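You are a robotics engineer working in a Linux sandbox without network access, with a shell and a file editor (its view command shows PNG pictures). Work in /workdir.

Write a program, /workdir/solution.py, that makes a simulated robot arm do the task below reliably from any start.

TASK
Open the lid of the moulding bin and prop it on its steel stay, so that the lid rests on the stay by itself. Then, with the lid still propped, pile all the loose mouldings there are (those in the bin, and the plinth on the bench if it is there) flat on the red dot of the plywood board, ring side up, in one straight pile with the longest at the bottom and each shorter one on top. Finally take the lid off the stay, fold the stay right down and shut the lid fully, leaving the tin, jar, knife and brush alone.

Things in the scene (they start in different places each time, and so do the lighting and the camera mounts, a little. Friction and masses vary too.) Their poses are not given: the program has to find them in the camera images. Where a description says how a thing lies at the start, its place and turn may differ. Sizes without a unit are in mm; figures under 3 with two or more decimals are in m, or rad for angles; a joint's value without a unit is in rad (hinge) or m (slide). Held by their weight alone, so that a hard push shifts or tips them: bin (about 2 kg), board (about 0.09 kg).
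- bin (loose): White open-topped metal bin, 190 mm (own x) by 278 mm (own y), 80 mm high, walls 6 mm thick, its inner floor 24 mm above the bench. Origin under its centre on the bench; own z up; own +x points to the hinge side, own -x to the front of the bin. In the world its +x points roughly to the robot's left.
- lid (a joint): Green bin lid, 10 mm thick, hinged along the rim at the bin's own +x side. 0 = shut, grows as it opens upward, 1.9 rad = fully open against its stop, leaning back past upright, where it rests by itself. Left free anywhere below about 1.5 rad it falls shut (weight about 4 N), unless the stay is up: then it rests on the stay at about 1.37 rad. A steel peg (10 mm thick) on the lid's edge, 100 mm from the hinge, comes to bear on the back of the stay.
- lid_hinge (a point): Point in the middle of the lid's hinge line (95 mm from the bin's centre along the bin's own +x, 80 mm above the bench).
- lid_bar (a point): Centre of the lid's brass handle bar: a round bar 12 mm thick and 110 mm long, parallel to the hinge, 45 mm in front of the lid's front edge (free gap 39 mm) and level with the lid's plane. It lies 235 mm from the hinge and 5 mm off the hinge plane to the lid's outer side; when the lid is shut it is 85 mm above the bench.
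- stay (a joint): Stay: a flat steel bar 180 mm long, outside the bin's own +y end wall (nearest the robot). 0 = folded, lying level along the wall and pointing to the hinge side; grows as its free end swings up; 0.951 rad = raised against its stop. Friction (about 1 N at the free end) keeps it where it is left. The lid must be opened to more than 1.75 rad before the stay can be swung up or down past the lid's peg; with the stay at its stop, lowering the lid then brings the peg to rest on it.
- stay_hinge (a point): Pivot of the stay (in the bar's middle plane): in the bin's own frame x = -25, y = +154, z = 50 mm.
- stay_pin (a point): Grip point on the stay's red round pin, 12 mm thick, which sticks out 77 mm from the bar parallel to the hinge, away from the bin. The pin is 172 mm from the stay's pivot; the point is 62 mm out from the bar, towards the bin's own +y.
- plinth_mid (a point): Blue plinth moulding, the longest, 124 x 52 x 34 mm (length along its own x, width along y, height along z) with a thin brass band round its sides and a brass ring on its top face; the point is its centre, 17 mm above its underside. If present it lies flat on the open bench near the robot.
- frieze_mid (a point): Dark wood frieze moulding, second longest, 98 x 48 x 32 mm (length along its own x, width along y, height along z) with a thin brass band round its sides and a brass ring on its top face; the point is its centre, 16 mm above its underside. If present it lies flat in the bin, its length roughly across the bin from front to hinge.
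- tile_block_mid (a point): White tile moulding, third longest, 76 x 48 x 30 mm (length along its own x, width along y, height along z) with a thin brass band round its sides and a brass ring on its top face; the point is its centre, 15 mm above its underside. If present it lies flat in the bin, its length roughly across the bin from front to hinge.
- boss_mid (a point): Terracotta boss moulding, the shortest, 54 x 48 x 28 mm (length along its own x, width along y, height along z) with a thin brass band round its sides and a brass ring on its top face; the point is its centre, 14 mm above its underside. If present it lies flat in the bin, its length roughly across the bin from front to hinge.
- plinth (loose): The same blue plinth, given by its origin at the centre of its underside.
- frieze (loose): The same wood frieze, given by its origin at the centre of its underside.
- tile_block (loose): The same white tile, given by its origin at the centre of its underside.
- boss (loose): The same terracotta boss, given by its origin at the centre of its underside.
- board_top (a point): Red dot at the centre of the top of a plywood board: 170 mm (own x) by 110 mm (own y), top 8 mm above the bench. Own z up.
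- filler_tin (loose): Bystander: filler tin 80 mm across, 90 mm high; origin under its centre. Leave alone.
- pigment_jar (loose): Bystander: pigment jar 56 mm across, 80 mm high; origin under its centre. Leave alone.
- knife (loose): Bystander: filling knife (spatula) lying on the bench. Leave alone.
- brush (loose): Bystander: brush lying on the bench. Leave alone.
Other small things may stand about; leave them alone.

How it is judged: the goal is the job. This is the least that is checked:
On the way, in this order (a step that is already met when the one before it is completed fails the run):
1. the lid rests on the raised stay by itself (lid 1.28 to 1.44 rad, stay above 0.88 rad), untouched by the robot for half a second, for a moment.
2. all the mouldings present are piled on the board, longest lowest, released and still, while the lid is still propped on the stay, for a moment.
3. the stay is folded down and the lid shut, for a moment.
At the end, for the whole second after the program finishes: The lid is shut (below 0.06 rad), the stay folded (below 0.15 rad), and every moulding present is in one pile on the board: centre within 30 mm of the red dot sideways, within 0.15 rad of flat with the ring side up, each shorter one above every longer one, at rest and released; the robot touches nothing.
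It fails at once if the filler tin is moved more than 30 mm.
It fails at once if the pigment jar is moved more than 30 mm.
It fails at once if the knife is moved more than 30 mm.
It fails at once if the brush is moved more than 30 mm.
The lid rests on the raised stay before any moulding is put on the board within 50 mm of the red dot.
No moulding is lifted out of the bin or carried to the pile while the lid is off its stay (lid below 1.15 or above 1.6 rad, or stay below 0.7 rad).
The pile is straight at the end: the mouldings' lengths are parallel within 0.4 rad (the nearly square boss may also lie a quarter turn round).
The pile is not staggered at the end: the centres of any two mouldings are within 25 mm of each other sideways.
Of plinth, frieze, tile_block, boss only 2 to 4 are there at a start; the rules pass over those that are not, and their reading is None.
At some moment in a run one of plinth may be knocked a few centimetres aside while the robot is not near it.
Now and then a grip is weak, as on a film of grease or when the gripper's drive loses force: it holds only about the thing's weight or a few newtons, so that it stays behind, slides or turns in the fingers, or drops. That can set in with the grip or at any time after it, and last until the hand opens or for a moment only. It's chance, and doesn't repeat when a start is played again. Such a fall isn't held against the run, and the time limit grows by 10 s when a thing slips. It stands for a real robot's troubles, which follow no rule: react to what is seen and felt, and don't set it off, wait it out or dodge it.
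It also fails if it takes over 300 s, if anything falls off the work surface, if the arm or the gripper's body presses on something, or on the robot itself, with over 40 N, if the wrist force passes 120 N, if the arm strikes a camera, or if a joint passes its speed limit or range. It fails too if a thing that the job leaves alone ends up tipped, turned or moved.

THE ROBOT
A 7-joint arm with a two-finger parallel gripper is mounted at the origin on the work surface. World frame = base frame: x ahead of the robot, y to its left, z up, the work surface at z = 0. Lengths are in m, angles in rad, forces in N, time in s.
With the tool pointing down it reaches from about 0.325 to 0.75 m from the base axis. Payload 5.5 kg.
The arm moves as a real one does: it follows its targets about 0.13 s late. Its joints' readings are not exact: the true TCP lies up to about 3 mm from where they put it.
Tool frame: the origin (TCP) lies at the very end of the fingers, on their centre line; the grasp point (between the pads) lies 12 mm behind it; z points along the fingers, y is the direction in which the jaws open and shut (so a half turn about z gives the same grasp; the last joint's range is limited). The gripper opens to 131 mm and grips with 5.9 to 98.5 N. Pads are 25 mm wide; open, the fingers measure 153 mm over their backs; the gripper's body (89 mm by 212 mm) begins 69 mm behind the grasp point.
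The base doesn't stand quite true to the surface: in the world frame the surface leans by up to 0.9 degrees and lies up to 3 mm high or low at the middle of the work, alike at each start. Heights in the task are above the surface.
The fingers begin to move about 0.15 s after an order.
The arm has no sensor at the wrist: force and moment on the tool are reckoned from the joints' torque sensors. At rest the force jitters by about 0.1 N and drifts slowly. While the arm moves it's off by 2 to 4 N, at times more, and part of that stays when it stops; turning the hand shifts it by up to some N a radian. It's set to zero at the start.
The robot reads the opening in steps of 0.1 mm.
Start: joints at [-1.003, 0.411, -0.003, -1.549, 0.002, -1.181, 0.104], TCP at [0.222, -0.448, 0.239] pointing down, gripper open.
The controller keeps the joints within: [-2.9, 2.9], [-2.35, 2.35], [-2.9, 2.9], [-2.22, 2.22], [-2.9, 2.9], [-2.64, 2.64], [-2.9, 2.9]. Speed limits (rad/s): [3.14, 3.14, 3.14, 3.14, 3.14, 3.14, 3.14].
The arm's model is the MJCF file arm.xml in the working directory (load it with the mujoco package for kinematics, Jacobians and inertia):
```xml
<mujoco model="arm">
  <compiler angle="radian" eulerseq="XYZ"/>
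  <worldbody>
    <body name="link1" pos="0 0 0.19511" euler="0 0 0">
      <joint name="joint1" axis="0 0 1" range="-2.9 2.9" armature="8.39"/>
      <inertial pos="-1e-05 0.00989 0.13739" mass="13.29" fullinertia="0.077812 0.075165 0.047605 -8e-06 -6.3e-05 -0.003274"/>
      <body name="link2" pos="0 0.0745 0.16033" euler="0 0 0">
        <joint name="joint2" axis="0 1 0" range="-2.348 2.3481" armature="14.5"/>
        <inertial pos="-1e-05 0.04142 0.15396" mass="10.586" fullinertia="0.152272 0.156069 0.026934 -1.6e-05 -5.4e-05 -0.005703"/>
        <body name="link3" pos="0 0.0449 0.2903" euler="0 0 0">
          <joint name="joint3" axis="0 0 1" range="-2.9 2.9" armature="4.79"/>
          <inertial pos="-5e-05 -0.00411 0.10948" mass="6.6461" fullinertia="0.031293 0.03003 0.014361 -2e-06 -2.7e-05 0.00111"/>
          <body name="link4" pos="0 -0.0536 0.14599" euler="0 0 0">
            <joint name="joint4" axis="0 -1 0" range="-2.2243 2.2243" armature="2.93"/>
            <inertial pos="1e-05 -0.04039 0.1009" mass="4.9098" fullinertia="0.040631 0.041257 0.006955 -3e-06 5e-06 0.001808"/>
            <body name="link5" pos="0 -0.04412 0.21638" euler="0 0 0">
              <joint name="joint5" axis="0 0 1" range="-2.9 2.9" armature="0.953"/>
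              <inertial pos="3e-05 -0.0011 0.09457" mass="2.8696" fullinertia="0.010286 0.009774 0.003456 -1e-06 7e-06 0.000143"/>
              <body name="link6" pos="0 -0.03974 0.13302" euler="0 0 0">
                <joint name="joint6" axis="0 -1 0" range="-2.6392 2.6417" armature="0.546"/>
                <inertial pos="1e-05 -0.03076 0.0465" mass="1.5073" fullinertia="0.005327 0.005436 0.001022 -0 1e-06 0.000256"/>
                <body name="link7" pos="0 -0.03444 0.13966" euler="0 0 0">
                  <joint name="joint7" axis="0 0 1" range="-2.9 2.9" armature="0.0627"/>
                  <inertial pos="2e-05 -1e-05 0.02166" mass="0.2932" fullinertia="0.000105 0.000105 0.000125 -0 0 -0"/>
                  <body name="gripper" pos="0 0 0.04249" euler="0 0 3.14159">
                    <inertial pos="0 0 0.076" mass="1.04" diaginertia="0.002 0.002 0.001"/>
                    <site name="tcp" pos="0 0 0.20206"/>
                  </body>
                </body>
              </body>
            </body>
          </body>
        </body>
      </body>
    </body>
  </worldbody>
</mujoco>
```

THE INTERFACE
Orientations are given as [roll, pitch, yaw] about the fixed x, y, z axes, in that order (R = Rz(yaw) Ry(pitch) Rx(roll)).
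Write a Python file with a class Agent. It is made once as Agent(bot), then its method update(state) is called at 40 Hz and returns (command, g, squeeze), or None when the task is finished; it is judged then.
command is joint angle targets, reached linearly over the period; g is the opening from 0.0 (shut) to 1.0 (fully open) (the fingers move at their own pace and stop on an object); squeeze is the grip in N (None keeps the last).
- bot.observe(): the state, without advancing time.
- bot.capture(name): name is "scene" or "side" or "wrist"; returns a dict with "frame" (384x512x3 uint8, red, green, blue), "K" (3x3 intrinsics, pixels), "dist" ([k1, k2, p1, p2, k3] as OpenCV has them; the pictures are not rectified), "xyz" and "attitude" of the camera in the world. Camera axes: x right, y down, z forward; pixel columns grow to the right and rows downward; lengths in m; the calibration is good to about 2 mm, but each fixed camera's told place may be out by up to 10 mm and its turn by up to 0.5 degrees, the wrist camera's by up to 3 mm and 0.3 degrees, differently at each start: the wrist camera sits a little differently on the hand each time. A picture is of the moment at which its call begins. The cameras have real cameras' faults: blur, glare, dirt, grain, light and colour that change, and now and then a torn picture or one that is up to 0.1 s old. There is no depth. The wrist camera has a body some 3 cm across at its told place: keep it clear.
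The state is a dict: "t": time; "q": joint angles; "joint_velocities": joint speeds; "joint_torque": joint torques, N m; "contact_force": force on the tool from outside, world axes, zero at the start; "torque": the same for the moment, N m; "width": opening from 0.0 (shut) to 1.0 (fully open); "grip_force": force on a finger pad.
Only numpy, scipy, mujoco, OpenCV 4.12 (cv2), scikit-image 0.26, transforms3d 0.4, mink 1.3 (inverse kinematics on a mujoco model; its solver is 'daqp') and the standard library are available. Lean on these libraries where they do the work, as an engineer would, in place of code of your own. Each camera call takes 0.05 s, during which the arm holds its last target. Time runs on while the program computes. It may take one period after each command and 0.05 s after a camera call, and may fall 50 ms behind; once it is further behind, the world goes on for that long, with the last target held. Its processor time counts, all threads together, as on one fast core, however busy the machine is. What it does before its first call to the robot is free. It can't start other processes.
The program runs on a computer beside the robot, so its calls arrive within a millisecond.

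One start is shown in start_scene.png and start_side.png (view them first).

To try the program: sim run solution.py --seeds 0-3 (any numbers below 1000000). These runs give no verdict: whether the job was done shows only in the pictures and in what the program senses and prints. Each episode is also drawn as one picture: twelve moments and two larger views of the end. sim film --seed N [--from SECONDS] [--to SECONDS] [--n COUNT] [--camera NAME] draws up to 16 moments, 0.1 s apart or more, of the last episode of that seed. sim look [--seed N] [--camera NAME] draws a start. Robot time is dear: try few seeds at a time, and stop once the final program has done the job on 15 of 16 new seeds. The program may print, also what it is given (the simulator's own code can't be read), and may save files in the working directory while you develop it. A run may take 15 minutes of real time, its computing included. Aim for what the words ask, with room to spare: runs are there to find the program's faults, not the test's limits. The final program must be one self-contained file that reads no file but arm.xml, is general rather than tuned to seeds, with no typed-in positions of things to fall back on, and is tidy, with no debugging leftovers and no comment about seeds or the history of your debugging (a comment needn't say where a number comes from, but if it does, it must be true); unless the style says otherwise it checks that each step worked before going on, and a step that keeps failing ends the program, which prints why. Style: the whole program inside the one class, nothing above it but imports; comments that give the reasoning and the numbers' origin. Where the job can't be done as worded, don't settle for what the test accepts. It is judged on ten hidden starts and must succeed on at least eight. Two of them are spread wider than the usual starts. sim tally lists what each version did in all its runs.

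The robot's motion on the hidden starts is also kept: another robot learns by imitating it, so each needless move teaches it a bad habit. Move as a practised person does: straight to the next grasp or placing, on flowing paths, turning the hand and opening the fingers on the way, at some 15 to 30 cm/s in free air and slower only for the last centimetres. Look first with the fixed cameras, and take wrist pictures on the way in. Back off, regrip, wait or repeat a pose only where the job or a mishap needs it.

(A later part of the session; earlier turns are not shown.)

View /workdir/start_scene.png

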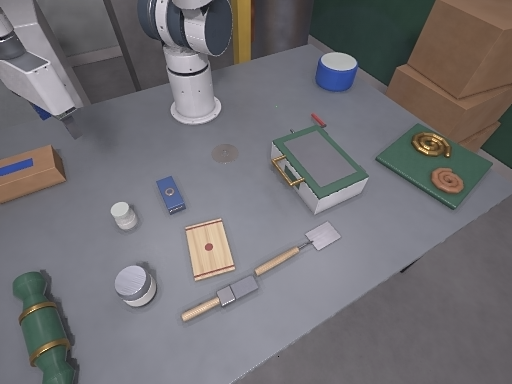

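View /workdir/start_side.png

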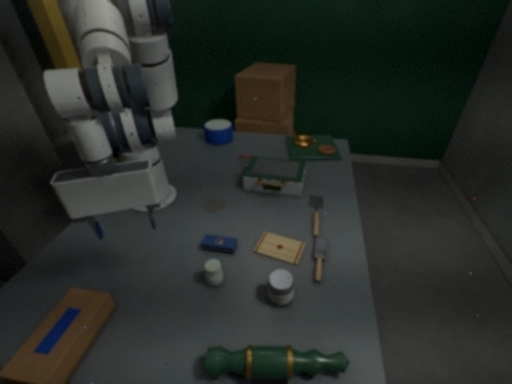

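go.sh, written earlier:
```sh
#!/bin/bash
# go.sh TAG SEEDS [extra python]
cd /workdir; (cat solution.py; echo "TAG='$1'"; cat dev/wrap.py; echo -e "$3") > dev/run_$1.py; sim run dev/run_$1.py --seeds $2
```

```bash
cd /workdir && sed -n 1,380p solution.py
```

```bash
cd /workdir && sed -n 381,740p solution.py
```

```bash
cd /workdir && sed -n '741,$p' solution.py
```

```bash
cd /workdir && cat dev/go.sh dev/wrap.py dev/off.py dev/x2.py dev/pv.py dev/tr.py; sim tally; ls pics | tail -30
```

```text
import itertools
from collections import Counter, deque

import cv2
import mink
import mujoco
import numpy as np
from scipy.spatial.transform import Rotation


class Agent:
    """Props the bin's lid, piles the mouldings on the board and shuts the bin.

    The job is one generator, `job`, that `update` advances once a period.
    A hand pose is [x, y, z, yaw, lean, roll] of the grasp point. With the angles at
    zero the hand points down, the camera faces away from the robot and the jaws shut
    along world y. Lean tips the wrist towards the camera's side, about the jaws' own
    axis; roll tips it to the right. A thing's place is [x, y, z, yaw] of its underside.
    """

    class Mishap(Exception):
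        """A step went wrong in a way that another try may mend."""

    class Failure(Exception):
        """The job cannot go on."""

    PERIOD = 0.025
    TRIES = 6
    FAST, NEAR, SLOW = 0.27, 0.16, 0.08     # m/s: free air, closing in, last centimetres
    TURN = 1.2                              # rad/s of the hand
    BENCH = 0.002       # by touch the bench reads 1 to 2.7 mm high all over the work area
    STROKE = 0.131
    TIP = 0.012                             # finger tips beyond the grasp point
    # From arm.xml: the shoulder, and the grasp point's distance from the wrist joint.
    # Upper arm and forearm span 0.357 m (folded) to 0.785 m (straight); keep off both.
    SHOULDER, WRIST, SPAN = np.array([0, 0, 0.355]), 0.372, (0.37, 0.745)

    # Angles and sizes from the task.
    SHUT, PROPPED, OPEN, RAISED = 0.0, 1.37, 1.9, 0.951
    ROD = 0.012                             # thickness of the handle and of the stay's pin
    FLOOR, BOARD = 0.024, 0.008
    SIZES = {"plinth": (0.124, 0.052, 0.034), "frieze": (0.098, 0.048, 0.032),
             "tile": (0.076, 0.048, 0.030), "boss": (0.054, 0.048, 0.028)}
    # Gripping 5 mm under the top gives the pads 17 mm of the side, lets the moulding hang
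    # below them, and keeps the gripper's body above the 90 mm tin even at the plinth.
    BITE = 0.005
    MOVED = 0.018       # beyond the scene camera's error at the pile, short of a knock
    PLAY = 0.017        # the jaws open this much wider than a moulding; more meets the bin's wall

    # Top views as (rectangle or disc radius, Lab colour), painted in order. Colours and
    # the sizes that the task does not give are read off the cameras' pictures.
    GREEN, BRASS, RED, PLY = (0, -20, 6), (0, 6, 40), (0, 38, 20), (0, 5, 25)
    HANDLE = [((-0.146, -0.134, -0.06, 0.06), BRASS),
              ((-0.14, -0.093, -0.0605, -0.0495), BRASS),
              ((-0.14, -0.093, 0.0495, 0.0605), BRASS)]
    LID_INSIDE = [((-0.095, 0.094, -0.139, 0.139), GREEN)] + HANDLE
    LID_TOP = LID_INSIDE + [((-0.0715, 0.0705, -0.1105, 0.1105), 0)]
    BOARD_TOP = [((-0.085, 0.085, -0.055, 0.055), PLY), (0.0115, RED),
                 ((0.0735, 0.0785, -0.055, 0.055), RED),
                 ((-0.0785, -0.0735, -0.055, 0.055), RED)]
    BLUE = (0, 8, -32)
    PLINTH_TOP = [((-0.062, 0.062, -0.026, 0.026), BLUE), (0.015, BRASS), (0.009, BLUE)]
    RING = [(0.015, BRASS), (0.009, 0)]
    # Each moulding's top as log(red / green), log(blue / green).
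    TINTS = {"plinth": (-0.45, 0.5), "frieze": (0.25, -0.1), "tile": (0, 0), "boss": (0.5, -0.15)}
    COARSE, FINE = 0.005, 0.002             # m per pixel of a top view

    def __init__(self, bot):
        cv2.setNumThreads(1)
        self.bot = bot
        arm = mujoco.MjModel.from_xml_path("arm.xml")
        arm.jnt_range[:, 0] += 0.04
        arm.jnt_range[:, 1] -= 0.04
        arm.jnt_range[3, 1] = -0.25         # never straighten the elbow, so it cannot flip
        self.told, self.felt = mink.Configuration(arm), mink.Configuration(arm)
        self.hand_task = mink.FrameTask("tcp", "site", 1.0, 0.15)
        # The spare seventh freedom keeps the elbow up.
        self.elbow_task = mink.PostureTask(arm, [0, 0, 0.005, 0, 0, 0, 0])
        self.elbow_task.set_target(np.zeros(7))
        self.limits = [mink.ConfigurationLimit(arm),
                       mink.VelocityLimit(arm, {f"joint{i}": 2.0 for i in range(1, 8)})]
        # The aim runs along straight legs; averaging it over 0.4 s rounds the corners
        # and gives every start and stop a smooth ramp.
        self.blend = np.hanning(18)[1:-1] / np.hanning(18).sum()

        self.lid_top = {res: self.template(self.LID_TOP, (0.32, 0.31), res)
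                        for res in (self.COARSE, self.FINE)}
        self.lid_inside = self.template(self.LID_INSIDE, (0.32, 0.31), self.COARSE)
        self.board_top = {res: self.template(self.BOARD_TOP, (0.2, 0.14), res)
                          for res in (self.COARSE, self.FINE)}
        self.plinth_top = self.template(self.PLINTH_TOP, (0.15, 0.08), self.COARSE)
        self.ring = self.template(self.RING, (0.042, 0.042), self.FINE)[..., 2:].copy()
        radius = np.hypot(*np.mgrid[-40:41, -40:41]) * self.FINE
        self.round_ring = (radius > 0.018) & (radius < 0.022)   # on the top of any moulding
        self.build_mock_up()

        self.state = self.hand = self.aim = self.trail = None
        self.opening, self.squeeze = self.STROKE, 20.0
        self.held = None                    # the jaws' width while they hold something
        self.bin = self.board = self.dot_in_scene = None
        self.scene_shift = np.zeros(3)      # correction of the scene camera's told place
        self.lid, self.stay = self.SHUT, 0.0
        self.first_picture = self.last_picture = None
        self.places, self.pile = {}, []     # of all the mouldings; those piled, lowest first
        self.off_dot = np.zeros(4)          # how far a light knock has shifted the pile
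        self.homes = {}                     # where the mouldings were found
        self.mishaps = Counter()
        self.script = self.job()

    # ------------------------------------------------------------------ the job

    def job(self):
        yield from self.find_work()
        yield from self.set_bin(self.PROPPED, self.RAISED)
        yield from self.take_stock()
        yield from self.build_pile()
        yield from self.set_bin(self.SHUT, 0.0)
        while self.pile_moved(0.024):      # of the 30 mm allowed
            self.report("checking the finished pile", "it has been knocked")
            yield from self.recover(self.pile[-1])
            yield from self.build_pile()
            yield from self.set_bin(self.SHUT, 0.0)
        print(f"Done: piled {', '.join(self.pile)}; the bin is shut.")

    def report(self, step, mishap):
        """Note a mishap, and give up on a step that keeps having them."""
        print(f"{self.state['t']:.1f} s, {step}: {mishap}")
        self.mishaps[step] += 1
        if self.mishaps[step] >= self.TRIES:
            raise self.Failure(f"{step} failed {self.TRIES} times")

    def find_work(self):
        """Find the bin, the board and the plinth with the fixed cameras before moving."""
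        middle = np.array([0.55, 0])        # of what the arm can reach
        while True:
            picture = self.first_picture = self.shoot("scene")
            bin_score, self.bin = self.match(
                picture, self.lid_top[self.COARSE], self.COARSE, middle, 0.089, 0.4,
                np.pi / 2 + np.arange(-0.72, 0.73, 0.08))
            board_score, self.board = self.match(
                picture, self.board_top[self.COARSE], self.COARSE, middle, self.BOARD, 0.45,
                np.arange(-1.6, 1.61, 0.16))
            if bin_score > 0.4 and board_score > 0.5:
                break
            self.report("looking for the bin and the board", "the scene camera does not show both")
            yield from self.wait(0.2)
        self.board = self.match(picture, self.board_top[self.FINE], self.FINE, self.board,
                                self.BOARD, 0.012, self.board[3] + np.linspace(-0.1, 0.1, 5))[1]
        # Glare can bleach the plinth for one camera, but not for both at once.
        if not self.find_plinth(picture, middle, 0.42):
            self.find_plinth(self.shoot("side"), middle, 0.42)

    # ------------------------------------------------------------ lid and stay

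    def set_bin(self, lid, stay):
        """Bring lid and stay to the given angles from wherever they are seen to be.
        The stay only passes the lid's peg while the lid is fully open."""
        while True:
            if abs(self.stay - stay) < 0.1:
                if self.lid == lid:
                    return
                yield from self.swing_lid(lid)
            elif self.lid == self.OPEN:
                yield from self.swing_stay(stay)
            else:
                yield from self.swing_lid(self.OPEN)

    def at_bin(self, point, lean=0.0, roll=0.0):
        """Hand pose at a point of the bin's frame, jaws across the hinge."""
        return np.r_[self.to_world(self.bin, point), self.bin[3] - np.pi / 2, lean, roll]

    def at_bar(self, angle, offset=(0, 0, 0)):
        """The round bar turns between the pads, so the hand can stay upright all the way."""
        cos, sin = np.cos(angle), np.sin(angle)
        bar = np.array([0.095 - 0.235 * cos + 0.005 * sin, 0, 0.08 + 0.235 * sin + 0.005 * cos])
        return self.within_reach(self.at_bin(bar + offset))

    def at_pin(self, angle):
        """The wrist tips away from the bin both ways, so that the camera clears the lid.
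        Once the camera is above the lid it leans less, which spares the folded elbow."""
        pin = [-0.025 + 0.172 * np.cos(angle), 0.216, 0.05 + 0.172 * np.sin(angle)]
        return self.at_bin(pin, np.interp(angle, (0.45, 0.95), (-0.2, -0.06)), -0.3)

    def beside_lid(self):
        """Turning point between handle and pin: level with the open lid's top, past its end."""
        return self.within_reach(self.at_bin((0.14, 0.2, 0.295), -0.2, -0.2))

    def swing_lid(self, goal):
        """Take the handle wherever the lid rests and bring it to rest at `goal`."""
        # Let go just short of each rest: the stiff arm would shove the bin at a stop.
        step, end, leave = {self.SHUT: ("shutting the lid", 0.015, [(0, 0, 0.07)]),
                            self.PROPPED: ("propping the lid", 1.38,
                                           [(0, 0, 0.03), (-0.04, 0, 0.04)]),
                            self.OPEN: ("opening the lid", 1.87, [(0, 0.05, 0.035)])}[goal]
        mishap = None
        self.opening = 0.04                 # puts a finger in the middle of the 39 mm gap
        try:
            yield from self.over_handle()
            yield from self.move(self.at_bar(self.lid, (0, 0, 0.022)), self.NEAR)
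            yield from self.descend(self.at_bar(self.lid))
            # The lid needs 2 N at the bar. Gripped any harder than this, the turning bar
            # winds itself along the pads and drags or lifts the bin.
            yield from self.grip(self.ROD, 7.0)
            yield from self.sweep(self.at_bar, self.lid, end, 0.235)
        except self.Mishap as caught:
            mishap = caught
        yield from self.release(0.044)
        if mishap:
            yield from self.move(self.within_reach(self.aim + [0, 0, 0.05, 0, 0, 0]))
            yield from self.wait(0.5)       # for the lid to fall
        else:
            self.lid = goal
            for offset in leave:
                yield from self.move(self.at_bar(end, offset))
            if goal == self.SHUT:
                yield from self.settle(0.005)
        self.check_lid()
        if self.lid != goal:
            if self.lid == self.SHUT:       # so the stay did not catch it
                self.stay = 0.0
            self.report(step, mishap or "the lid did not stay where it was put")

    def over_handle(self):
        """Come to just above the handle."""
        if self.lid == self.SHUT:
            yield from self.close_in(lambda up: self.at_bar(0, (0, 0, up)), (0.15, 0.05),
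                                     0.007, self.sight_bin)
            self.true_scene_camera()
            return
        x, _, z = self.to_local(self.bin, self.aim[:3])
        if x < 0 and z < 0.33:
            yield from self.up_the_front()
        yield from self.move(self.at_bar(self.lid, (0, 0, 0.03)))

    def up_the_front(self):
        """Rise in front of the raised lid. The body, 106 mm to each side of the fingers,
        must be above the handle before the hand comes over the bin."""
        yield from self.move(self.within_reach(self.at_bin((-0.11, 0, 0.27))))
        yield from self.move(self.at_bar(self.PROPPED, (-0.06, 0, 0.045)))

    def swing_stay(self, goal):
        """Take the red pin where it was left and swing the stay to `goal`."""
        # The peg presses the stay the last 2 mm on to its stop when the lid comes down.
        step, end = ("raising the stay", 0.937) if goal else ("folding the stay", 0.012)
        mishap = None
        self.opening = 0.044
        yield from self.move(self.beside_lid())
        try:
            yield from self.move(self.backed(self.at_pin(self.stay), 0.05))
            yield from self.move(self.backed(self.at_pin(self.stay), 0.022), self.NEAR)
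            yield from self.descend(self.at_pin(self.stay))
            yield from self.grip(self.ROD, 10.0)
            yield from self.sweep(self.at_pin, self.stay, end, 0.172)
            self.stay = goal
        except self.Mishap as caught:
            mishap = caught
        yield from self.release(0.044)
        yield from self.move(self.backed(self.aim, 0.04))
        yield from self.move(self.beside_lid())
        self.check_stay()
        if abs(self.stay - goal) < 0.1:
            yield from self.move(self.at_bar(self.lid, (0, 0.04, 0.04)))
        else:
            self.report(step, mishap or f"the stay stands at {self.stay:.2f} rad")
            self.check_lid()

    def sweep(self, pose_at, start, end, radius):
        """Follow an arc about a hinge at 0.2 m/s."""
        steps = int(abs(end - start) * radius / 0.2 / self.PERIOD) + 1
        for angle in np.linspace(start, end, steps + 1)[1:]:
            self.aim = pose_at(angle)
            yield from self.tick()
        yield from self.settle(0.003)

    def sight_bin(self):
        """Refine the shut bin's place from a wrist picture; returns how far it changed."""
        score, place = self.match(self.shoot("wrist"), self.lid_top[self.FINE], self.FINE,
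                                  self.bin, 0.089, 0.03, self.bin[3] + np.linspace(-0.05, 0.05, 5))
        if score < 0.22:
            return np.inf
        change = np.linalg.norm(self.to_world(place, (0.1, 0, 0))
                                - self.to_world(self.bin, (0.1, 0, 0)))
        self.bin = place
        return change

    def true_scene_camera(self):
        """The wrist camera places the untouched bin far better than the scene camera
        does. The difference corrects the scene camera and what it has seen."""
        if self.first_picture is not None:
            _, seen = self.match(self.first_picture, self.lid_top[self.COARSE], self.COARSE,
                                 self.bin, 0.089, 0.03, [self.bin[3]])
            self.scene_shift = self.bin[:3] - seen[:3]
            self.board[:3] += self.scene_shift
            self.dot_in_scene = self.board.copy()
            self.first_picture = None

    def check_lid(self):
        """See how the lid stands and whether the bin has slid. Should the arm hide the
        lid, what was felt stands."""
        self.last_picture = self.shoot("scene")
        fits = {angle: self.read_lid(self.last_picture, angle)
                for angle in (self.SHUT, self.PROPPED, self.OPEN)}
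        self.lid = max(fits, key=lambda angle: fits[angle][0] + 0.15 * (angle == self.lid))
        score, slid = fits[self.lid]
        # Swinging the lid slides the bin across the hinge. The reading is good to some
        # 4 mm, and the jaws pull in a smaller error than that.
        across = self.to_local(self.bin, self.bin[:3] + slid)[0]
        if score > 0.45 and abs(across) > 0.006:
            self.bin = np.r_[self.to_world(self.bin, (across, 0, 0)), self.bin[3]]

    def check_stay(self):
        """Find the angle at which the pin's whole length falls on red."""
        picture, angles = self.shoot("scene"), np.arange(-0.1, 1.06, 0.02)
        along = self.to_world(self.bin, (0, 0.004, 0)) - self.bin[:3]
        reds = np.array([self.plane_view(picture, self.at_pin(angle)[:3] - 5.5 * along, along,
                                         np.array([0, 0, 0.002]), (18, 2))[..., 1]
                         for angle in angles])
        redness = np.maximum(reds - np.median(reds), 0).mean(axis=(1, 2))
        if redness.max() > 3:
            # Within the reading's error of an end, the stay is at that end. Near the top
            # the error is large, for there the camera sees the pin move along itself.
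            angle = angles[np.argmax(redness)]
            self.stay = 0.0 if angle < 0.1 else self.RAISED if angle > 0.7 else angle

    def read_lid(self, picture, angle):
        """How well a lid at this angle fits the picture, and how far the bin has then slid."""
        right, down = (self.to_world(self.bin, way) - self.bin[:3]
                       for way in ((np.cos(angle), 0, -np.sin(angle)), (0, 1, 0)))
        # The camera sees the top of the shut lid and the inside of the raised one. Even
        # then the outline takes in the thickness, so both are matched near the outer face.
        middle = (self.to_world(self.bin, (0.095, 0, 0.08)) - 0.095 * right
                  + 0.009 * np.cross(right, down))
        score, seen = self.slide(picture, self.lid_inside if angle else self.lid_top[self.COARSE],
                                 middle, right * self.COARSE, down * self.COARSE, 7)
        # The bin can only slide level, so follow the line of sight back to that height.
        eye = -np.linalg.solve(picture[1][:, :3], picture[1][:, 3])
        return score, eye + (seen - eye) * (middle[2] - eye[2]) / (seen[2] - eye[2]) - middle

    # --------------------------------------------------------------- mouldings

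    def find_plinth(self, picture, near, reach):
        score, place = self.match(picture, self.plinth_top, self.COARSE, near,
                                  self.SIZES["plinth"][2], reach, np.arange(-1.6, 1.61, 0.2))
        if score > 0.58:
            self.places["plinth"] = place
        return score > 0.58

    def take_stock(self):
        """List the mouldings on the way down from the propped lid."""
        self.opening = 0.066
        from_scene, inside = self.in_bin_view(self.last_picture), self.inside()
        yield from self.move(self.viewpoint(inside, 0.27))
        towards = self.backed(inside, 0.1)
        if "plinth" in self.places:
            # It may have been knocked aside since the start.
            self.find_plinth(self.last_picture, self.places["plinth"], 0.1)
            towards = np.r_[self.places["plinth"][:2], 0.15, self.aim[3], 0, 0]
        # By the end of these 70 mm the trailing hand is at the viewpoint.
        yield from self.move(self.aim + (towards - self.aim) * 0.07
                             / np.linalg.norm((towards - self.aim)[:3]))
        # The sharper wrist picture has the first word; the scene camera adds what it missed.
        self.note_new(self.in_bin_view(self.shoot("wrist")) + from_scene)
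        if len(self.places) < 2:
            raise self.Failure("fewer than two mouldings were found")

    def inside(self):
        """A hand pose in the front half of the bin, tipped parallel to the propped lid."""
        return self.at_bin((-0.03, 0, 0.05), 0, 0.18)

    def in_bin_view(self, picture):
        found = self.find_mouldings(picture, self.bin + [0, 0, self.FLOOR, 0], 0.12,
                                    ["frieze", "tile", "boss"])
        return [fit for fit in found if self.in_bin(fit[2])]

    def note_new(self, found):
        for _, name, place in found:
            if name not in self.places and all(np.linalg.norm((place - other)[:2]) > 0.045
                                               for other in self.places.values()):
                self.places[name] = self.homes[name] = place
```

```text
    def in_bin(self, place):
        return np.all(np.abs(self.to_local(self.bin, place[:3])[:2]) < (0.095, 0.139))

    def from_dot(self, place):
        return np.linalg.norm((place - self.board)[:2])

    def in_pile(self, count):
        """The place on top of the first `count` mouldings: over the dot, along the board."""
        height = self.BOARD + sum(self.SIZES[name][2] for name in self.pile[:count])
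        return self.board + self.off_dot + [0, 0, height, 0]

    def lies_at(self, name, place, goal, within=0.011):
        """Within less than half the 25 mm and 0.4 rad allowed between any two mouldings."""
        off = place - goal
        return (np.linalg.norm(off[:3]) < within
                and abs(self.nearest_turn(off[3], 0, self.symmetry(name))) < 0.18)

    @staticmethod
    def symmetry(name):
        return np.pi / 2 if name == "boss" else np.pi

    def build_pile(self):
        """Pile all that is known, then look into the bin on the way to the handle."""
        while len(self.pile) < len(self.places):
            order = [name for name in self.SIZES if name in self.places]
            while self.pile != order[:len(self.pile)]:      # a longer one has turned up
                self.pile.pop()
            name, *shorter = order[len(self.pile):]
            # After a mishap a shorter one may lie on the board; it goes back in the bin.
            in_the_way = [other for other in shorter if self.from_dot(self.places[other]) < 0.09]
            try:
                if in_the_way:
                    name = max(in_the_way, key=lambda other: self.places[other][2])
                    yield from self.carry(name, lambda: self.homes[name])
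                else:
                    yield from self.carry(name, lambda: self.in_pile(len(self.pile)))
                    self.pile.append(name)
            except self.Mishap as mishap:
                self.report(f"moving the {name}", mishap)
                yield from self.recover(name)
            if len(self.pile) == len(self.places):
                yield from self.up_the_front()
                # True mouldings score 1.8 and more from here, other things about 1.
                self.note_new(fit for fit in self.in_bin_view(self.shoot("wrist")) if fit[0] > 1.6)
                if len(self.pile) < len(self.places):
                    yield from self.move(self.viewpoint(self.inside(), 0.27))

    def carry(self, name, goal):
        """Pick a moulding up, set it down at `goal()` and see that it lies there."""
        turn, lean, roll, across = self.choose_grasp(name, goal())
        self.opening = across + self.PLAY

        def grasp(back):
            return self.way_in(self.at_moulding(name, self.places[name], turn, lean, roll), back)

        # What has only just been seen in the bin needs one wrist picture. Anything else
        # may have been knocked, and gets an earlier and wider look as well.
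        if self.in_bin(self.places[name]):
            yield from self.move(grasp(0.12))
            yield from self.close_in(grasp, (0.045,), 0.012,
                                     lambda: self.sight_moulding(name, 0.035))
        else:
            yield from self.close_in(grasp, (0.13, 0.045), 0.012,
                                     lambda: self.sight_moulding(name, 0.08))
        # One that has fallen by the pile may rest on anything, so the hand feels its way.
        unsure = self.mishaps[f"moving the {name}"] and self.from_dot(self.places[name]) < 0.12
        yield from self.move(grasp(0.04 if unsure else 0.022), self.NEAR)
        yield from self.descend(grasp(0), 0.025 if unsure else self.SLOW)
        if self.pile_moved(self.MOVED):
            raise self.Mishap("the pile has been knocked")
        yield from self.grip(across, 25.0)

        def put():
            return self.putting(name, goal(), turn, lean, roll, across)

        # Carried 100 mm up, it clears the bin's rim, the jar and the tin.
        pick, clear = grasp(0), self.BENCH + 0.1 + self.SIZES[name][2] - self.BITE
        level = max(clear, pick[2] + 0.03, put()[2] + 0.03)
        yield from self.move(grasp(0.01), self.SLOW)
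        yield from self.move(self.above(pick, max(clear, pick[2] + 0.03)))
        halfway = (self.aim + self.above(put(), level)) / 2
        yield from self.move(np.r_[halfway[:2], level, halfway[3:]])
        # The last moment at which the hand does not hide the pile.
        if "plinth" in self.pile and self.pile_moved(self.MOVED):
            yield from self.move(self.above(pick, level))
            yield from self.set_down(pick + [0, 0, 0.001, 0, 0, 0], across)
            raise self.Mishap("the pile has been knocked")
        yield from self.move(self.above(put(), level))
        if not self.pile and not self.in_bin(goal()):
            self.sight_board()
        yield from self.set_down(put(), across)
        self.places[name] = goal()
        yield from self.move(self.above(self.aim, max(clear, self.aim[2] + 0.025)))
        if all(self.sight_moulding(name, 0.04) == np.inf for _ in range(2)):
            raise self.Mishap("it is not to be seen ring up where it was put")
        if not self.lies_at(name, self.places[name], goal()):
            raise self.Mishap("it does not lie where it was put")

    def set_down(self, pose, across):
        yield from self.move(self.above(pose, pose[2] + 0.018))
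        yield from self.descend(pose, land=True)
        yield from self.release(across + self.PLAY)
        yield from self.move(self.backed(self.aim, 0.02), self.NEAR)

    def way_in(self, pose, back):
        """A pose on the way to a grasp. High up the way runs along the tipped fingers, past
        the lid; the last 55 mm are steeper, so that the front finger misses the bin's rim."""
        way = self.backed(pose, back) - pose
        way[:2] *= np.interp(back, (0.055, 0.12), (0.4, 1))
        return pose + way

    def above(self, pose, level):
        """The pose raised to `level`: plumb, but in the bin along the fingers, past the lid."""
        if self.in_bin(pose):
            return self.backed(pose, (level - pose[2]) / -self.axes(pose)[2, 2])
        return np.r_[pose[:2], level, pose[3:]]

    def at_moulding(self, name, place, turn, lean, roll):
        return np.r_[place[:2], place[2] + self.SIZES[name][2] - self.BITE,
                     place[3] + turn, lean, roll]

    def putting(self, name, goal, turn, lean, roll, across):
        """The pose that has a moulding, gripped with the given tilts, 1 mm above `goal`.

        Pads that close on it with a roll mostly hold it by two edges, level as it lay, and
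        stand wider for it; if not, it has settled square to them. It is set down level,
        except that the bin needs the roll and that over the bare board the body's low end
        must stay above the 90 mm tin. The edge that then lands first gets room.
        """
        level = 0 if self.held and self.width() < across + 0.0004 else roll
        if not self.in_bin(goal):
            roll = np.clip(level, -0.08, 0.08) if goal[2] < self.BENCH + 2 * self.BOARD else level
        pose = self.at_moulding(name, goal, turn, lean, roll)
        pose[2] += 0.001 + across / 2 * abs(roll - level)
        pose[3] = self.nearest_turn(pose[3], 0, self.symmetry(name))
        return pose

    def sight_moulding(self, name, reach):
        """Refine a moulding's place from a wrist picture; returns how far it changed."""
        old = self.places[name]
        for _, _, place in self.find_mouldings(self.shoot("wrist"), old, reach, [name]):
            place[3] = self.nearest_turn(place[3], old[3], self.symmetry(name))
            self.places[name] = place
            return np.linalg.norm((place - old) * [1, 1, 0, 0.04])
        return np.inf

    def sight_board(self):
        """Place the dot by the wrist camera, which sees past the held moulding. A picture
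        taken at speed may be old, so each camera's word counts only if the two agree."""
        score, place = self.match(self.shoot("wrist"), self.board_top[self.FINE], self.FINE,
                                  self.board, self.BOARD, 0.02, [self.board[3]])
        if score > 0.35 and self.from_dot(place) < 0.012:
            self.board = place

    def pile_offset(self):
        """How far the scene camera sees the top of the pile from where it saw the dot;
        None if it does not see it."""
        top = self.pile[-1]
        for _, _, place in self.find_mouldings(self.shoot("scene"),
                                               self.in_pile(len(self.pile) - 1), 0.08, [top]):
            off = place - self.dot_in_scene
            return np.array([off[0], off[1], 0, self.nearest_turn(off[3], 0, self.symmetry(top))])
        return None

    def pile_moved(self, limit):
        """Whether the pile has been knocked too far. After a light knock, one that stands
        out from the camera's error, the pile goes on where it is now."""
        off = self.pile_offset() if self.pile else None
        if off is None:
            return False
        if np.linalg.norm(off[:2]) > limit or abs(off[3]) > 0.25:
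            return True
        if np.linalg.norm((off - self.off_dot)[:2]) > 0.009:
            self.off_dot[:2] = off[:2]
            self.places |= {name: self.in_pile(count) for count, name in enumerate(self.pile)}
        return False

    def pile_stands(self):
        off = self.pile_offset()
        return (off is not None and np.linalg.norm((off - self.off_dot)[:2]) < 0.01
                and abs(off[3]) < 0.25)

    def recover(self, name):
        """Let go, draw back, and find out where `name` and the top of the pile lie now."""
        spot = self.hand.copy()
        yield from self.release(max(self.opening, 0.07))
        yield from self.move(self.above(self.aim, max(0.17, self.aim[2] + 0.02)))
        board = np.r_[self.board[:3], self.nearest_turn(self.board[3], 0, np.pi), 0, 0]
        inside = self.inside()
        seen = {}
        # From where the hand is, then over the board, half way to the bin and over the bin.
        for view in (None, board, (board + inside) / 2, inside):
            if view is not None:
                yield from self.move(self.viewpoint(view, 0.25))
            yield from self.settle(0.003)
            self.survey(self.shoot("wrist"), spot if view is None else view, seen)
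            pile_known = (not self.pile or self.pile[-1] in seen
                          or name in seen and self.from_dot(seen[name][1]) < 0.05
                          or self.pile_stands())
            # The scene camera cannot tell heights apart, so it is only asked for what
            # cannot be on top of anything: a pile of one, or what is not on the pile.
            if not pile_known and len(self.pile) == 1:
                self.survey(self.shoot("scene"), board, seen, only=self.pile[0])
                pile_known = self.pile[0] in seen
            if pile_known and name not in seen and view is not None:
                self.survey(self.shoot("scene"), board, seen, only=name)
            if pile_known and name in seen:
                break
        else:
            raise self.Failure(f"the {name} or the top of the pile no longer lies ring up")

        self.places |= {other: place for other, (_, place) in seen.items()}
        wrong = [count for count, other in enumerate(self.pile)
                 if not self.lies_at(other, self.places[other], self.in_pile(count), 0.014)]
        if wrong:
            # What is hidden under a displaced one has most likely gone with it.
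            sound = [count + 1 for count in range(wrong[0]) if self.pile[count] in seen]
            del self.pile[max(sound, default=0):]
            self.off_dot *= bool(self.pile)
        elif name not in self.pile and self.lies_at(name, self.places[name],
                                                    self.in_pile(len(self.pile))):
            if all(other in self.pile for other in self.places
                   if self.SIZES[other] > self.SIZES[name]):
                self.pile.append(name)                  # it fell where it belongs
        self.check_lid()
        if self.lid != self.PROPPED and len(self.pile) < len(self.places):
            self.stay = 0.0 if self.lid == self.SHUT else self.stay
            yield from self.set_bin(self.PROPPED, self.RAISED)
            yield from self.move(self.viewpoint(self.inside(), 0.27))

    def survey(self, picture, near, seen, only=None):
        """Enter in `seen` the best (score, place) of each moulding round about `near`.
        A picture has no depth, so each thing that could carry one is tried in turn."""
        names = [only] if only else list(self.places)
        levels = [self.BENCH, self.BENCH + self.FLOOR]
        if not only:
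            levels += [self.in_pile(count + 1)[2] for count in range(len(self.pile))]
        for index, level in enumerate(levels):
            for score, name, place in self.find_mouldings(picture, np.r_[near[:2], level],
                                                          0.3 if index < 2 else 0.2, names):
                if index == 0 and np.all(np.abs(self.to_local(self.board, place[:3])[:2])
                                         < (0.085, 0.055)):
                    place[2] += self.BOARD
                if index < 2:
                    carried = self.in_bin(place) == (index == 1)
                else:
                    carried = self.from_dot(place) < 0.07 and name not in self.pile[:index - 1]
                # Other things being equal, it is at the height where it was last.
                score += 0.15 * (abs(place[2] - self.places[name][2]) < 0.002)
                if carried and score > seen.get(name, (0,))[0]:
                    seen[name] = score, place

    def choose_grasp(self, name, goal):
        """The plainest grasp that is within reach and has room at both ends of the carry.

        In the bin, the body only gets past the leaning lid with the wrist tipped to the front.
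        Returns the hand's turn from the moulding's length, lean, roll and the width gripped.
        """
        place, options = self.places[name], []
        self.arrange_mock_up(name)
        for quarter, lean, roll in itertools.product(range(4), (0, -0.1, 0.1, -0.2, 0.2, -0.32, 0.32),
                                                     (0, -0.1, 0.1, -0.18, 0.18, -0.22, 0.22)):
            yaw = self.nearest_turn(place[3] + quarter * np.pi / 2, 0, 2 * np.pi)
            across = self.SIZES[name][1 - quarter % 2]
            if abs(yaw) < 2.1 and across + self.PLAY < self.STROKE:     # 2.1: the last joint
                effort = abs(lean) + 2 * abs(roll) + 0.6 * abs(yaw) + 10 * across
                options.append((effort, yaw - place[3], lean, roll, across))
        best = (np.inf, None)
        for effort, turn, lean, roll, across in sorted(options):
            if effort >= best[0]:
                break
            ends = (self.at_moulding(name, place, turn, lean, roll),
                    self.putting(name, goal, turn, lean, roll, across))
            spans = [self.span(self.backed(pose, back)) for pose in ends for back in (0, 0.05)]
            cost = effort + 40 * max(0, max(spans) - self.SPAN[1], self.SPAN[0] - min(spans))
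            if cost < best[0]:
                cost += 80 * max(self.crowding(self.way_in(pose, back), across + self.PLAY)
                                 for pose in ends for back in (0, 0.055, 0.12))
            if cost < best[0]:
                best = (cost, (turn, lean, roll, across))
        return best[1]

    # ------------------------------------------------- mock-up for clearances

    def build_mock_up(self):
        """Boxes for the hand, grown by the room it should have, and for what stands
        round a moulding."""
        def box(size, pos, room=0.0):
            return (f'<geom type="box" size="{" ".join(str(side / 2 + room) for side in size)}" '
                    f'pos="{" ".join(map(str, pos))}"/>')

        body = box((0.089, 0.212, 0.124), (0, 0, -0.131), 0.009)
        wrist = box((0.09, 0.09, 0.18), (0, 0, -0.28), 0.009)
        camera = box((0.03, 0.03, 0.03), (0.072, -0.014, -0.17), 0.015)
        fingers = "".join(f'<body><joint type="slide" axis="0 {side} 0"/>'
                          + box((0.025, 0.011, 0.08), (0, side * 0.0055, -0.028), 0.002)
                          + "</body>" for side in (1, -1))
        walls = "".join(box((0.006, 0.278, 0.08), (side * 0.092, 0, 0.04))
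                        + box((0.19, 0.006, 0.08), (0, side * 0.136, 0.04)) for side in (1, -1))
        lid = (f'<body pos="0.095 0 0.08" euler="0 {self.PROPPED} 0">'
               + box((0.19, 0.278, 0.01), (-0.095, 0, 0.005))
               + box((0.051, 0.121, 0.012), (-0.2155, 0, 0.005)) + "</body>")
        stay = (f'<body pos="-0.025 0.154 0.05" euler="0 {-self.RAISED} 0">'
                + box((0.18, 0.006, 0.014), (0.09, 0, 0)) + "</body>")
        blocks = "".join(f'<body name="{name}" mocap="true">{box(size, (0, 0, size[2] / 2))}</body>'
                         for name, size in self.SIZES.items())
        self.mock = mujoco.MjModel.from_xml_string(
            f'<mujoco><compiler angle="radian"/><worldbody>'
            f'<body><freejoint/>{body}{wrist}{camera}{fingers}</body>'
            f'<body name="bin" mocap="true">{walls}{lid}{stay}</body>{blocks}'
            "</worldbody></mujoco>")
        self.mock_data = mujoco.MjData(self.mock)

    def arrange_mock_up(self, but):
        away = np.array([0, 0, -1, 0])
        places = dict.fromkeys(self.SIZES, away) | self.places | {"bin": self.bin, but: away}
        for name, place in places.items():
            index = self.mock.body(name).mocapid[0]
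            self.mock_data.mocap_pos[index] = place[:3]
            self.mock_data.mocap_quat[index] = np.cos(place[3] / 2), 0, 0, np.sin(place[3] / 2)

    def crowding(self, pose, opening):
        """By how much the hand falls short of the room it should have."""
        data = self.mock_data
        data.qpos[:3], data.qpos[7:] = pose[:3], opening / 2
        mujoco.mju_mat2Quat(data.qpos[3:7], self.axes(pose).ravel())
        mujoco.mj_kinematics(self.mock, data)
        mujoco.mj_collision(self.mock, data)
        return np.max(-data.contact.dist, initial=0)

    # ------------------------------------------------------------------ seeing

    def shoot(self, camera):
        """A picture in Lab colours and the matrix that takes world points to its pixels."""
        shot = self.bot.capture(camera)
        frame, inner = shot["frame"], np.asarray(shot["K"])
        if np.any(shot["dist"]):
            frame = cv2.undistort(frame, inner, np.asarray(shot["dist"]))
        place = np.asarray(shot["xyz"]) + (self.scene_shift if camera == "scene" else 0)
        turn = Rotation.from_euler("xyz", shot["attitude"]).as_matrix().T
        return (cv2.cvtColor(frame.astype(np.float32) / 255, cv2.COLOR_RGB2Lab),
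                inner @ np.c_[turn, -turn @ place])

    @staticmethod
    def plane_view(picture, middle, right, down, size):
        """The picture as it lies on a plane; `right` and `down` are one pixel's steps."""
        image, projection = picture
        corner = middle - right * (size[0] - 1) / 2 - down * (size[1] - 1) / 2
        warp = projection @ np.array([[*right, 0], [*down, 0], [*corner, 1]]).T
        return cv2.warpPerspective(image, warp, size, borderMode=cv2.BORDER_REPLICATE,
                                   flags=cv2.INTER_LINEAR | cv2.WARP_INVERSE_MAP)

    @staticmethod
    def slopes(view):
        """Colour gradients (x and y for each channel) scaled to about unit length, so that
        an edge counts the same in shade and in glare. The 1 keeps grain from counting."""
        view = cv2.GaussianBlur(view, (0, 0), 0.9)
        along = [cv2.split(cv2.Sobel(view, -1, *order, scale=1 / 8)) for order in ((1, 0), (0, 1))]
        parts = [part for pair in zip(*along) for part in pair]
        scale = 1 / np.sqrt(sum(part * part for part in parts) + 1)
```

```text
        return cv2.merge([part * scale for part in parts])

    def template(self, shapes, size, res):
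        pixels = tuple(round(side / res) for side in size)
        x, y = np.meshgrid(*[((np.arange(3 * n) + 0.5) / 3 - n / 2) * res for n in pixels])
        image = np.zeros(x.shape + (3,), np.float32)
        for shape, colour in shapes:
            image[np.hypot(x, y) < shape if np.isscalar(shape) else
                  (x > shape[0]) & (x < shape[1]) & (y > shape[2]) & (y < shape[3])] = colour
        slopes = self.slopes(cv2.resize(image, pixels, interpolation=cv2.INTER_AREA)[..., 1:])
        return slopes / np.sum(slopes ** 2)         # a perfect match scores 1

    @staticmethod
    def summit(values, index):
        """How far the true peak lies beside sample `index`, by a parabola."""
        if not 0 < index < len(values) - 1:
            return 0.0
        before, top, after = values[index - 1:index + 2]
        return 0.5 * (before - after) / (before - 2 * top + after - 1e-9)

    def slide(self, picture, template, middle, right, down, margin):
        """Best score and middle of a template slid over a plane by `margin` pixels each way."""
        size = (template.shape[1] + 2 * margin, template.shape[0] + 2 * margin)
        view = self.plane_view(picture, middle, right, down, size)
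        scores = cv2.matchTemplate(self.slopes(view[..., 1:]), template, cv2.TM_CCORR)
        _, score, _, (col, row) = cv2.minMaxLoc(scores)
        return score, (middle + right * (col - margin + self.summit(scores[row], col))
                       + down * (row - margin + self.summit(scores[:, col], row)))

    def match(self, picture, template, res, near, height, reach, yaws):
        """Score and place of a level pattern `height` above the bench, round about `near`."""
        middle = np.r_[near[:2], self.BENCH + height]
        found = [self.slide(picture, template, middle, res * np.array([np.cos(a), np.sin(a), 0]),
                            res * np.array([-np.sin(a), np.cos(a), 0]), round(reach / res))
                 for a in yaws]
        scores = [score for score, _ in found]
        best = int(np.argmax(scores))
        yaw = np.interp(best + self.summit(scores, best), range(len(yaws)), yaws)
        return scores[best], np.r_[found[best][1][:2], self.BENCH, yaw]

    def top_view(self, picture, middle, margin):
        """Lab view of a level plane in world axes. Shadows make false edges in the
        lightness, so that counts half."""
        view = self.plane_view(picture, middle, np.array([self.FINE, 0, 0]),
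                               np.array([0, self.FINE, 0]), (2 * margin + 1,) * 2)
        return view * np.float32([0.5, 1, 1])

    def find_rings(self, picture, middle, reach):
        """Scores and middles of the rings on a level plane. Brass may look lighter or
        darker than its ground, so any colour step counts that is alike all the way round."""
        margin = round(reach / self.FINE)
        slopes = self.slopes(self.top_view(picture, middle, margin + len(self.ring) // 2))
        scores = np.sqrt(sum(cv2.matchTemplate(slopes[..., i:i + 2].copy(), self.ring,
                                               cv2.TM_CCORR) ** 2 for i in (0, 2, 4)))
        peaks = (scores == cv2.dilate(scores, np.ones((19, 19)))) & (scores > 0.25)
        return sorted(((scores[row, col], middle + self.FINE * np.array(
            [col - margin + self.summit(scores[row], col),
             row - margin + self.summit(scores[:, col], row), 0]))
            for row, col in np.argwhere(peaks)), key=lambda ring: -ring[0])[:5]

    def find_mouldings(self, picture, near, reach, names):
        """(score, name, place) of the mouldings lying ring up at `near`'s level, best first.

        Each ring is given to the moulding whose outline and colour fit best. The ones
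        asked for get the benefit of the doubt, since the hand may hide an end.
        """
        found = []
        level = np.mean([self.SIZES[name][2] for name in names])
        for ring_score, middle in self.find_rings(picture, near[:3] + [0, 0, level], reach):
            view = self.top_view(picture, middle, 40)
            slopes = self.slopes(view)
            colour = np.median(view[self.round_ring], axis=0) * np.float32([2, 1, 1])
            rgb = cv2.cvtColor(colour[None, None], cv2.COLOR_Lab2RGB).ravel() + 0.01
            tint = np.log(rgb[[0, 2]] / rgb[1])
            # Only the tile is as light as the bin round it.
            dark = max(0, 0.9 - colour[0] / 2 / np.percentile(view[..., 0], 75))
            fits = []
            for name, size in self.SIZES.items():
                edge_score, yaw = self.outline(slopes, size)
                # Glare washes a colour out but keeps its hue.
                off_colour = min(np.linalg.norm(tint - share * np.array(self.TINTS[name]))
                                 for share in (0.4, 0.7, 1)) + 0.5 * dark * (name == "tile")
                fits.append((ring_score + edge_score - off_colour + 0.2 * (name in names),
                             name, np.r_[middle[:2], near[2], yaw]))
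            best = max(fits, key=lambda fit: fit[0])
            if best[0] > 1.2 and best[1] in names:
                found.append(best)
        return sorted(found, key=lambda fit: -fit[0])

    def outline(self, slopes, size):
        """Score and yaw of the best rectangle round the middle of a top view."""
        yaws = np.linspace(-np.pi / 2, np.pi / 2, 65)
        along = np.linspace(-0.85, 0.85, 12)
        score = np.zeros(len(yaws))
        for side in range(4):
            out, half = size[side % 2] / 2 / self.FINE, size[1 - side % 2] / 2 / self.FINE
            cos, sin = (f(yaws + side * np.pi / 2)[:, None] for f in (np.cos, np.sin))
            cols = np.float32(len(slopes) // 2 + out * cos - half * along * sin)
            rows = np.float32(len(slopes) // 2 + out * sin + half * along * cos)
            mean = cv2.remap(slopes, cols, rows, cv2.INTER_LINEAR).mean(axis=1)
            score += np.linalg.norm(mean[:, 0::2] * cos + mean[:, 1::2] * sin, axis=1) / 4
        best = int(np.argmax(score))
        return score[best], yaws[best] + self.summit(score, best) * (yaws[1] - yaws[0])

    # ---------------------------------------------------------------- geometry

    @staticmethod
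    def to_world(place, point):
        cos, sin = np.cos(place[3]), np.sin(place[3])
        return place[:3] + [cos * point[0] - sin * point[1], sin * point[0] + cos * point[1], point[2]]

    def to_local(self, place, point):
        return self.to_world(np.array([0, 0, 0, -place[3]]), point - place[:3])

    @staticmethod
    def nearest_turn(angle, to, period):
        return angle - period * np.round((angle - to) / period)

    @staticmethod
    def axes(pose):
        return Rotation.from_euler("ZXY", pose[[3, 5, 4]]).as_matrix() * [1, -1, -1]

    def backed(self, pose, distance):
        """The pose drawn back along the fingers."""
        return pose - np.r_[distance * self.axes(pose)[:, 2], 0, 0, 0]

    def span(self, pose):
        return np.linalg.norm(self.backed(pose, self.WRIST)[:3] - self.SHOULDER)

    def within_reach(self, pose):
        """Lean the wrist towards the robot as far as the arm's length asks for."""
        pose = pose.copy()
        for _ in range(4):                  # a radian of lean saves roughly 0.3 m
            pose[4] -= max(0, self.span(pose) - 0.72) / 0.3
        return pose

    def viewpoint(self, pose, distance):
        """The pose drawn back so far that the camera has its grasp point in full view."""
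        pose = pose.copy()
        while self.span(self.backed(pose, distance)) > 0.73 and pose[4] > -0.7:
            pose[4] -= 0.04
        return self.backed(pose, distance)

    # ------------------------------------------------------------------ moving

    def update(self, state):
        self.state = state
        self.felt.update(state["q"])
        tcp = self.felt.get_transform_frame_to_world("tcp", "site")
        axes = tcp.rotation().as_matrix()
        angles = Rotation.from_matrix(axes * [1, -1, -1]).as_euler("ZXY")[[0, 2, 1]]
        self.hand = np.r_[tcp.translation() - self.TIP * axes[:, 2], angles]
        if self.aim is None:
            self.told.update(state["q"])
            self.halt()
        try:
            next(self.script)
        except StopIteration:
            return None
        except self.Failure as failure:
            print("Stopped:", failure)
            return None
        self.trail.append(self.aim)
        pose = self.backed(self.blend @ np.array(self.trail), -self.TIP)
        self.hand_task.set_target(mink.SE3.from_rotation_and_translation(
            mink.SO3.from_matrix(self.axes(pose)), pose[:3]))
        for _ in range(2):
            velocity = mink.solve_ik(self.told, [self.hand_task, self.elbow_task], self.PERIOD / 2,
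                                     "daqp", damping=1e-5, limits=self.limits)
            self.told.integrate_inplace(velocity, self.PERIOD / 2)
        return self.told.q.copy(), self.opening / self.STROKE, self.squeeze

    def halt(self):
        """Drop what is left of the path and stay where the hand is."""
        self.aim = self.hand.copy()
        self.trail = deque([self.aim] * len(self.blend), len(self.blend))

    def width(self):
        return self.state["width"] * self.STROKE

    def tick(self):
        """Let a period pass, minding the grip."""
        yield
        if self.held is not None and self.width() < self.held - 0.006:
            self.held = None
            raise self.Mishap("it slipped out of the fingers")

    def wait(self, seconds):
        for _ in range(round(seconds / self.PERIOD)):
            yield from self.tick()

    def move(self, pose, speed=FAST):
        """Run the aim to `pose`. The hand trails it by a third of a second, so that
        moves called one after the other flow into each other."""
        start, way = self.aim, pose - self.aim
        seconds = max(np.linalg.norm(way[:3]) / speed, np.linalg.norm(way[3:]) / self.TURN)
        steps = int(np.ceil(seconds / self.PERIOD))
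        for step in range(steps):
            self.aim = start + way * (step + 1) / steps
            yield from self.tick()

    def settle(self, within=0.0015):
        """Wait for the hand to catch up with the aim, which takes 0.55 s at most."""
        for _ in range(22):
            if np.linalg.norm((self.hand - self.aim)[:3]) < within:
                return
            yield from self.tick()

    def close_in(self, pose_at, distances, within, sight):
        """Approach a target, correcting it by wrist pictures. A picture may be old or
        torn, so the last two must agree; only if they do not is there a pause for more."""
        for distance in distances:
            yield from self.move(pose_at(distance), self.FAST if distance > 0.1 else self.NEAR)
            change = sight()
        for _ in range(self.TRIES):
            if change < within:
                return
            yield from self.move(pose_at(0.08), self.NEAR)
            yield from self.settle()
            change = sight()
        raise self.Mishap("the wrist camera does not find it")

    def descend(self, pose, speed=SLOW, land=False):
        """The last centimetres, feeling for a push against the fingers. If `land`, that
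        is the held thing touching down early; otherwise a finger has hit something."""
        def way():
            yield from self.move(pose, speed)
            yield from self.settle(0.0015 if land else 0.004)

        pushes = []
        for _ in way():
            yield
            # In motion the reckoned force wanders by up to 4 N.
            pushes.append(self.state["contact_force"][2])
            if pushes[-1] - np.median(pushes) > (8 if land else 14):
                self.halt()
                if land:
                    return
                raise self.Mishap("a finger hit something")

    def grip(self, size, squeeze):
        """Shut the jaws and check that they stop on something of the expected size."""
        self.opening, self.squeeze = 0.0, squeeze
        widths = []
        while len(widths) < 40:
            yield from self.tick()
            widths.append(self.width())
            # The fingers start 0.15 s after the order.
            if len(widths) > 9 and widths[-3] - widths[-1] < 0.0004:
                break
        if not size - 0.007 < self.width() < size + 0.009:
            raise self.Mishap(f"the jaws stopped at {1000 * self.width():.0f} mm")
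        self.held = min(size, self.width())

    def release(self, opening):
        self.held, self.opening = None, opening
        start = self.width()
        for _ in range(20):
            if self.width() > min(start + 0.004, opening - 0.002):
                return
            yield from self.tick()
```

```text
#!/bin/bash
# go.sh TAG SEEDS [extra python]
cd /workdir; (cat solution.py; echo "TAG='$1'"; cat dev/wrap.py; echo -e "$3") > dev/run_$1.py; sim run dev/run_$1.py --seeds $2

import pickle, time, glob, os, traceback
_A=Agent
class _Bot:
    def __init__(s,b,a): s.b=b; s.a=a; s.pics=[]
    def capture(s,n):
        import sys
        c=s.b.capture(n); f=sys._getframe(2); a=s.a
        s.pics.append(dict(c,name=n,t=a.state['t'],who=f.f_code.co_name,bin=None if a.bin is None else a.bin.copy(),board=None if a.board is None else a.board.copy(),places={k:v.copy() for k,v in a.places.items()},pile=list(a.pile),lid=a.lid,stay=a.stay,shift=a.scene_shift.copy(),hand=a.hand.copy(),held=a.held)); return c
    def observe(s): return s.b.observe()
class Agent(_A):
    def __init__(s,bot):
        s.log=[]; s.seeds={}
        for f in glob.glob('/workdir/data/s*.pkl'):
            s.seeds[tuple(np.round(pickle.load(open(f,'rb'))['scene'][0]['xyz'],4))]=f.split('/s')[-1][:-4]
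        super().__init__(_Bot(bot,s))
    def dump(s):
        k=tuple(np.round(s.bot.pics[0]['xyz'],4)); tag=s.seeds.get(k,'x%d_%d'%(k[0]*1e4,k[2]*1e4))
        pickle.dump((s.log,s.bot.pics),open('/workdir/data/r_%s_%s.pkl'%(TAG,tag),'wb')); print('log',TAG,tag,'; '.join(s.note))
    def update(s,st):
        t0=time.process_time()
        try: r=super().update(st)
        except Exception:
            print(traceback.format_exc()); r=None
        s.log.append(dict(st,cmd=s.blend@np.array(s.trail),aim=s.aim.copy(),hand=s.hand,g=s.opening,held=s.held,lid=s.lid,stay=s.stay,bin=s.bin,cpu=time.process_time()-t0))
        if r is None: s.dump()
        return r
    def read_lid(s,p,a):
        r=super().read_lid(p,a)
        if a==0: s.note.append('%.1f lid'%s.state['t'])
        s.note[-1]+=' %.2f'%r[0]; return r
    def pile_offset(s):
        r=super().pile_offset(); s.note.append('po %s'%(None if r is None else (1000*r[[0,1,3]]).round())); return r
    def sight_board(s):
        b=s.board.copy(); super().sight_board(); s.note.append('board %s'%((s.board-b)[:2]*1000).round())
    def choose_grasp(s,n,g):
        r=super().choose_grasp(n,g)
        s.note.append('\n   %.1f %s %s %s'%(s.state['t'],n,(1000*s.to_local(s.bin,s.places[n][:3])).round(),np.round(r,2)))
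        return r
    def lies_at(s,n,p,g,within=.011):
        s.note.append('off %s'%((p-g)*1000).round()); return super().lies_at(n,p,g,within)
    def release(s,o):
        if s.held and s.held>.03: s.note.append('w %.1f Fz %.0f'%(s.width()*1000,s.state['contact_force'][2]))
        return super().release(o)
    def sight_moulding(s,n,r):
        x=super().sight_moulding(n,r); s.note.append('s%.0f'%(x*1000)); return x
    def sight_bin(s):
        x=super().sight_bin(); s.note.append('b%.0f'%(x*1000)); return x
    note=[]
import sys,os,time
sys.path.insert(0,'/workdir'); sys.path.insert(0,'/workdir/dev'); os.chdir('/workdir')
from u import *
from solution import Agent
np.set_printoptions(precision=3,suppress=True,linewidth=170)
class B:
    def capture(s,n): return s.c
A=Agent(B())
def pic(c,shift=None):
    A.bot.c=c; A.scene_shift=c.get('shift',np.zeros(3)) if shift is None else shift; return A.shoot(c.get('name','scene'))
def run(n): return pickle.load(open(f'/workdir/data/r_{n}.pkl','rb'))
class Agent(Agent):
    """dev only: let go of a moulding in mid-carry, at a share of the way to the pile"""
    done=set(); start=None
    def carry(s,name,goal):
        s.cur=name; s.start=s.places[name].copy(); s.goal=goal(); return super().carry(name,goal)
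    def update(s,st):
        r=super().update(st)
        if r is None: return r
        if s.held and s.held>.03 and s.cur not in s.done and s.hand[2]>.09:
            f=np.linalg.norm(s.hand[:2]-s.start[:2])/np.linalg.norm((s.goal-s.start)[:2])
            if f>SHARE[s.cur]: s.done.add(s.cur); s.until=st['t']+.25; print('DROP',s.cur,st['t'])
        if st['t']<getattr(s,'until',0): return r[0],(s.width()+.002)/.131 if st['t']<s.until-.2 else .056/.131,r[2]
        return r
from off import *
log,pics=run(sys.argv[1]); a,b=float(sys.argv[2]),float(sys.argv[3])
ims=[]
for p in pics:
    if a<=p['t']<=b and (len(sys.argv)<5 or p['name']==sys.argv[4]):
        im=p['frame'].copy(); cv2.putText(im,'%.1f %s'%(p['t'],p['who']),(5,378),0,.6,(255,255,0),2); ims.append(im)
save('z',mont(ims,4))
from off import *
log,pics=run(sys.argv[1]); a,b=float(sys.argv[2]),float(sys.argv[3]); st=int(sys.argv[4]) if len(sys.argv)>4 else 4
for l in [l for l in log if a<=l['t']<=b][::st]: print('%.2f'%l['t'],A.to_local(l['bin'],l['hand'][:3]),l['hand'][3:].round(2),((l['hand']-l['cmd'])[:3]*1000).round(0),l['contact_force'].round(1),'%.1f %.1f'%(l['width']*131,l['grip_force']))
version 1, dev/grab.py: 24 runs, on seeds 0-23; peak wrist force 0 N, highest fall 0 mm, largest shift of a thing to be left alone 0 mm
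version 2, dev/e1.py: 2 runs, on seeds 3,15; peak wrist force 45 N, highest fall 0 mm, largest shift of a thing to be left alone 0 mm
version 3, dev/e2.py: 3 runs, on seeds 1,7,20; peak wrist force 52 N, highest fall 0 mm, largest shift of a thing to be left alone 4 mm
version 4, dev/run_a.py: 4 runs, on seeds 0-1,6,14; peak wrist force 20 N, highest fall 1 mm, largest shift of a thing to be left alone 2 mm
version 5, dev/run_x.py: 2 runs, on seeds 0,14; peak wrist force 20 N, highest fall 0 mm, largest shift of a thing to be left alone 2 mm
version 6, dev/run_b.py: 4 runs, on seeds 0,6,14,20; peak wrist force 20 N, highest fall 7 mm, largest shift of a thing to be left alone 2 mm
version 7, dev/run_c.py: 4 runs, on seeds 4,9,17,21; peak wrist force 16 N, highest fall 2 mm, largest shift of a thing to be left alone 3 mm
version 8, dev/run_d.py: 8 runs, on seeds 2,5,10,13,16,18-19,23; peak wrist force 21 N, highest fall 1 mm, largest shift of a thing to be left alone 25 mm
version 9, dev/run_f.py: 4 runs, on seeds 3,8,12,22; peak wrist force 15 N, highest fall 0 mm, largest shift of a thing to be left alone 0 mm
version 10, dev/run_f.py: 4 runs, on seeds 3,8,12,22; peak wrist force 44 N, highest fall 62 mm, largest shift of a thing to be left alone 0 mm
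The program as it stands hasn't run.
film_43_4.png
film_43_9.png
film_51_10.png
film_51_13.png
film_51_16.png
film_51_18.png
film_51_19.png
film_51_2.png
film_51_23.png
film_51_5.png
film_55_12.png
film_55_22.png
film_55_3.png
film_55_8.png
film_59_12.png
film_59_22.png
film_59_3.png
film_59_8.png
look_1.png
look_2.png
look_3.png
m_scene0.png
m_scene1.png
m_side0.png
m_side1.png
part_0_14.png
t.png
z.png
z1.png
z7.png
```

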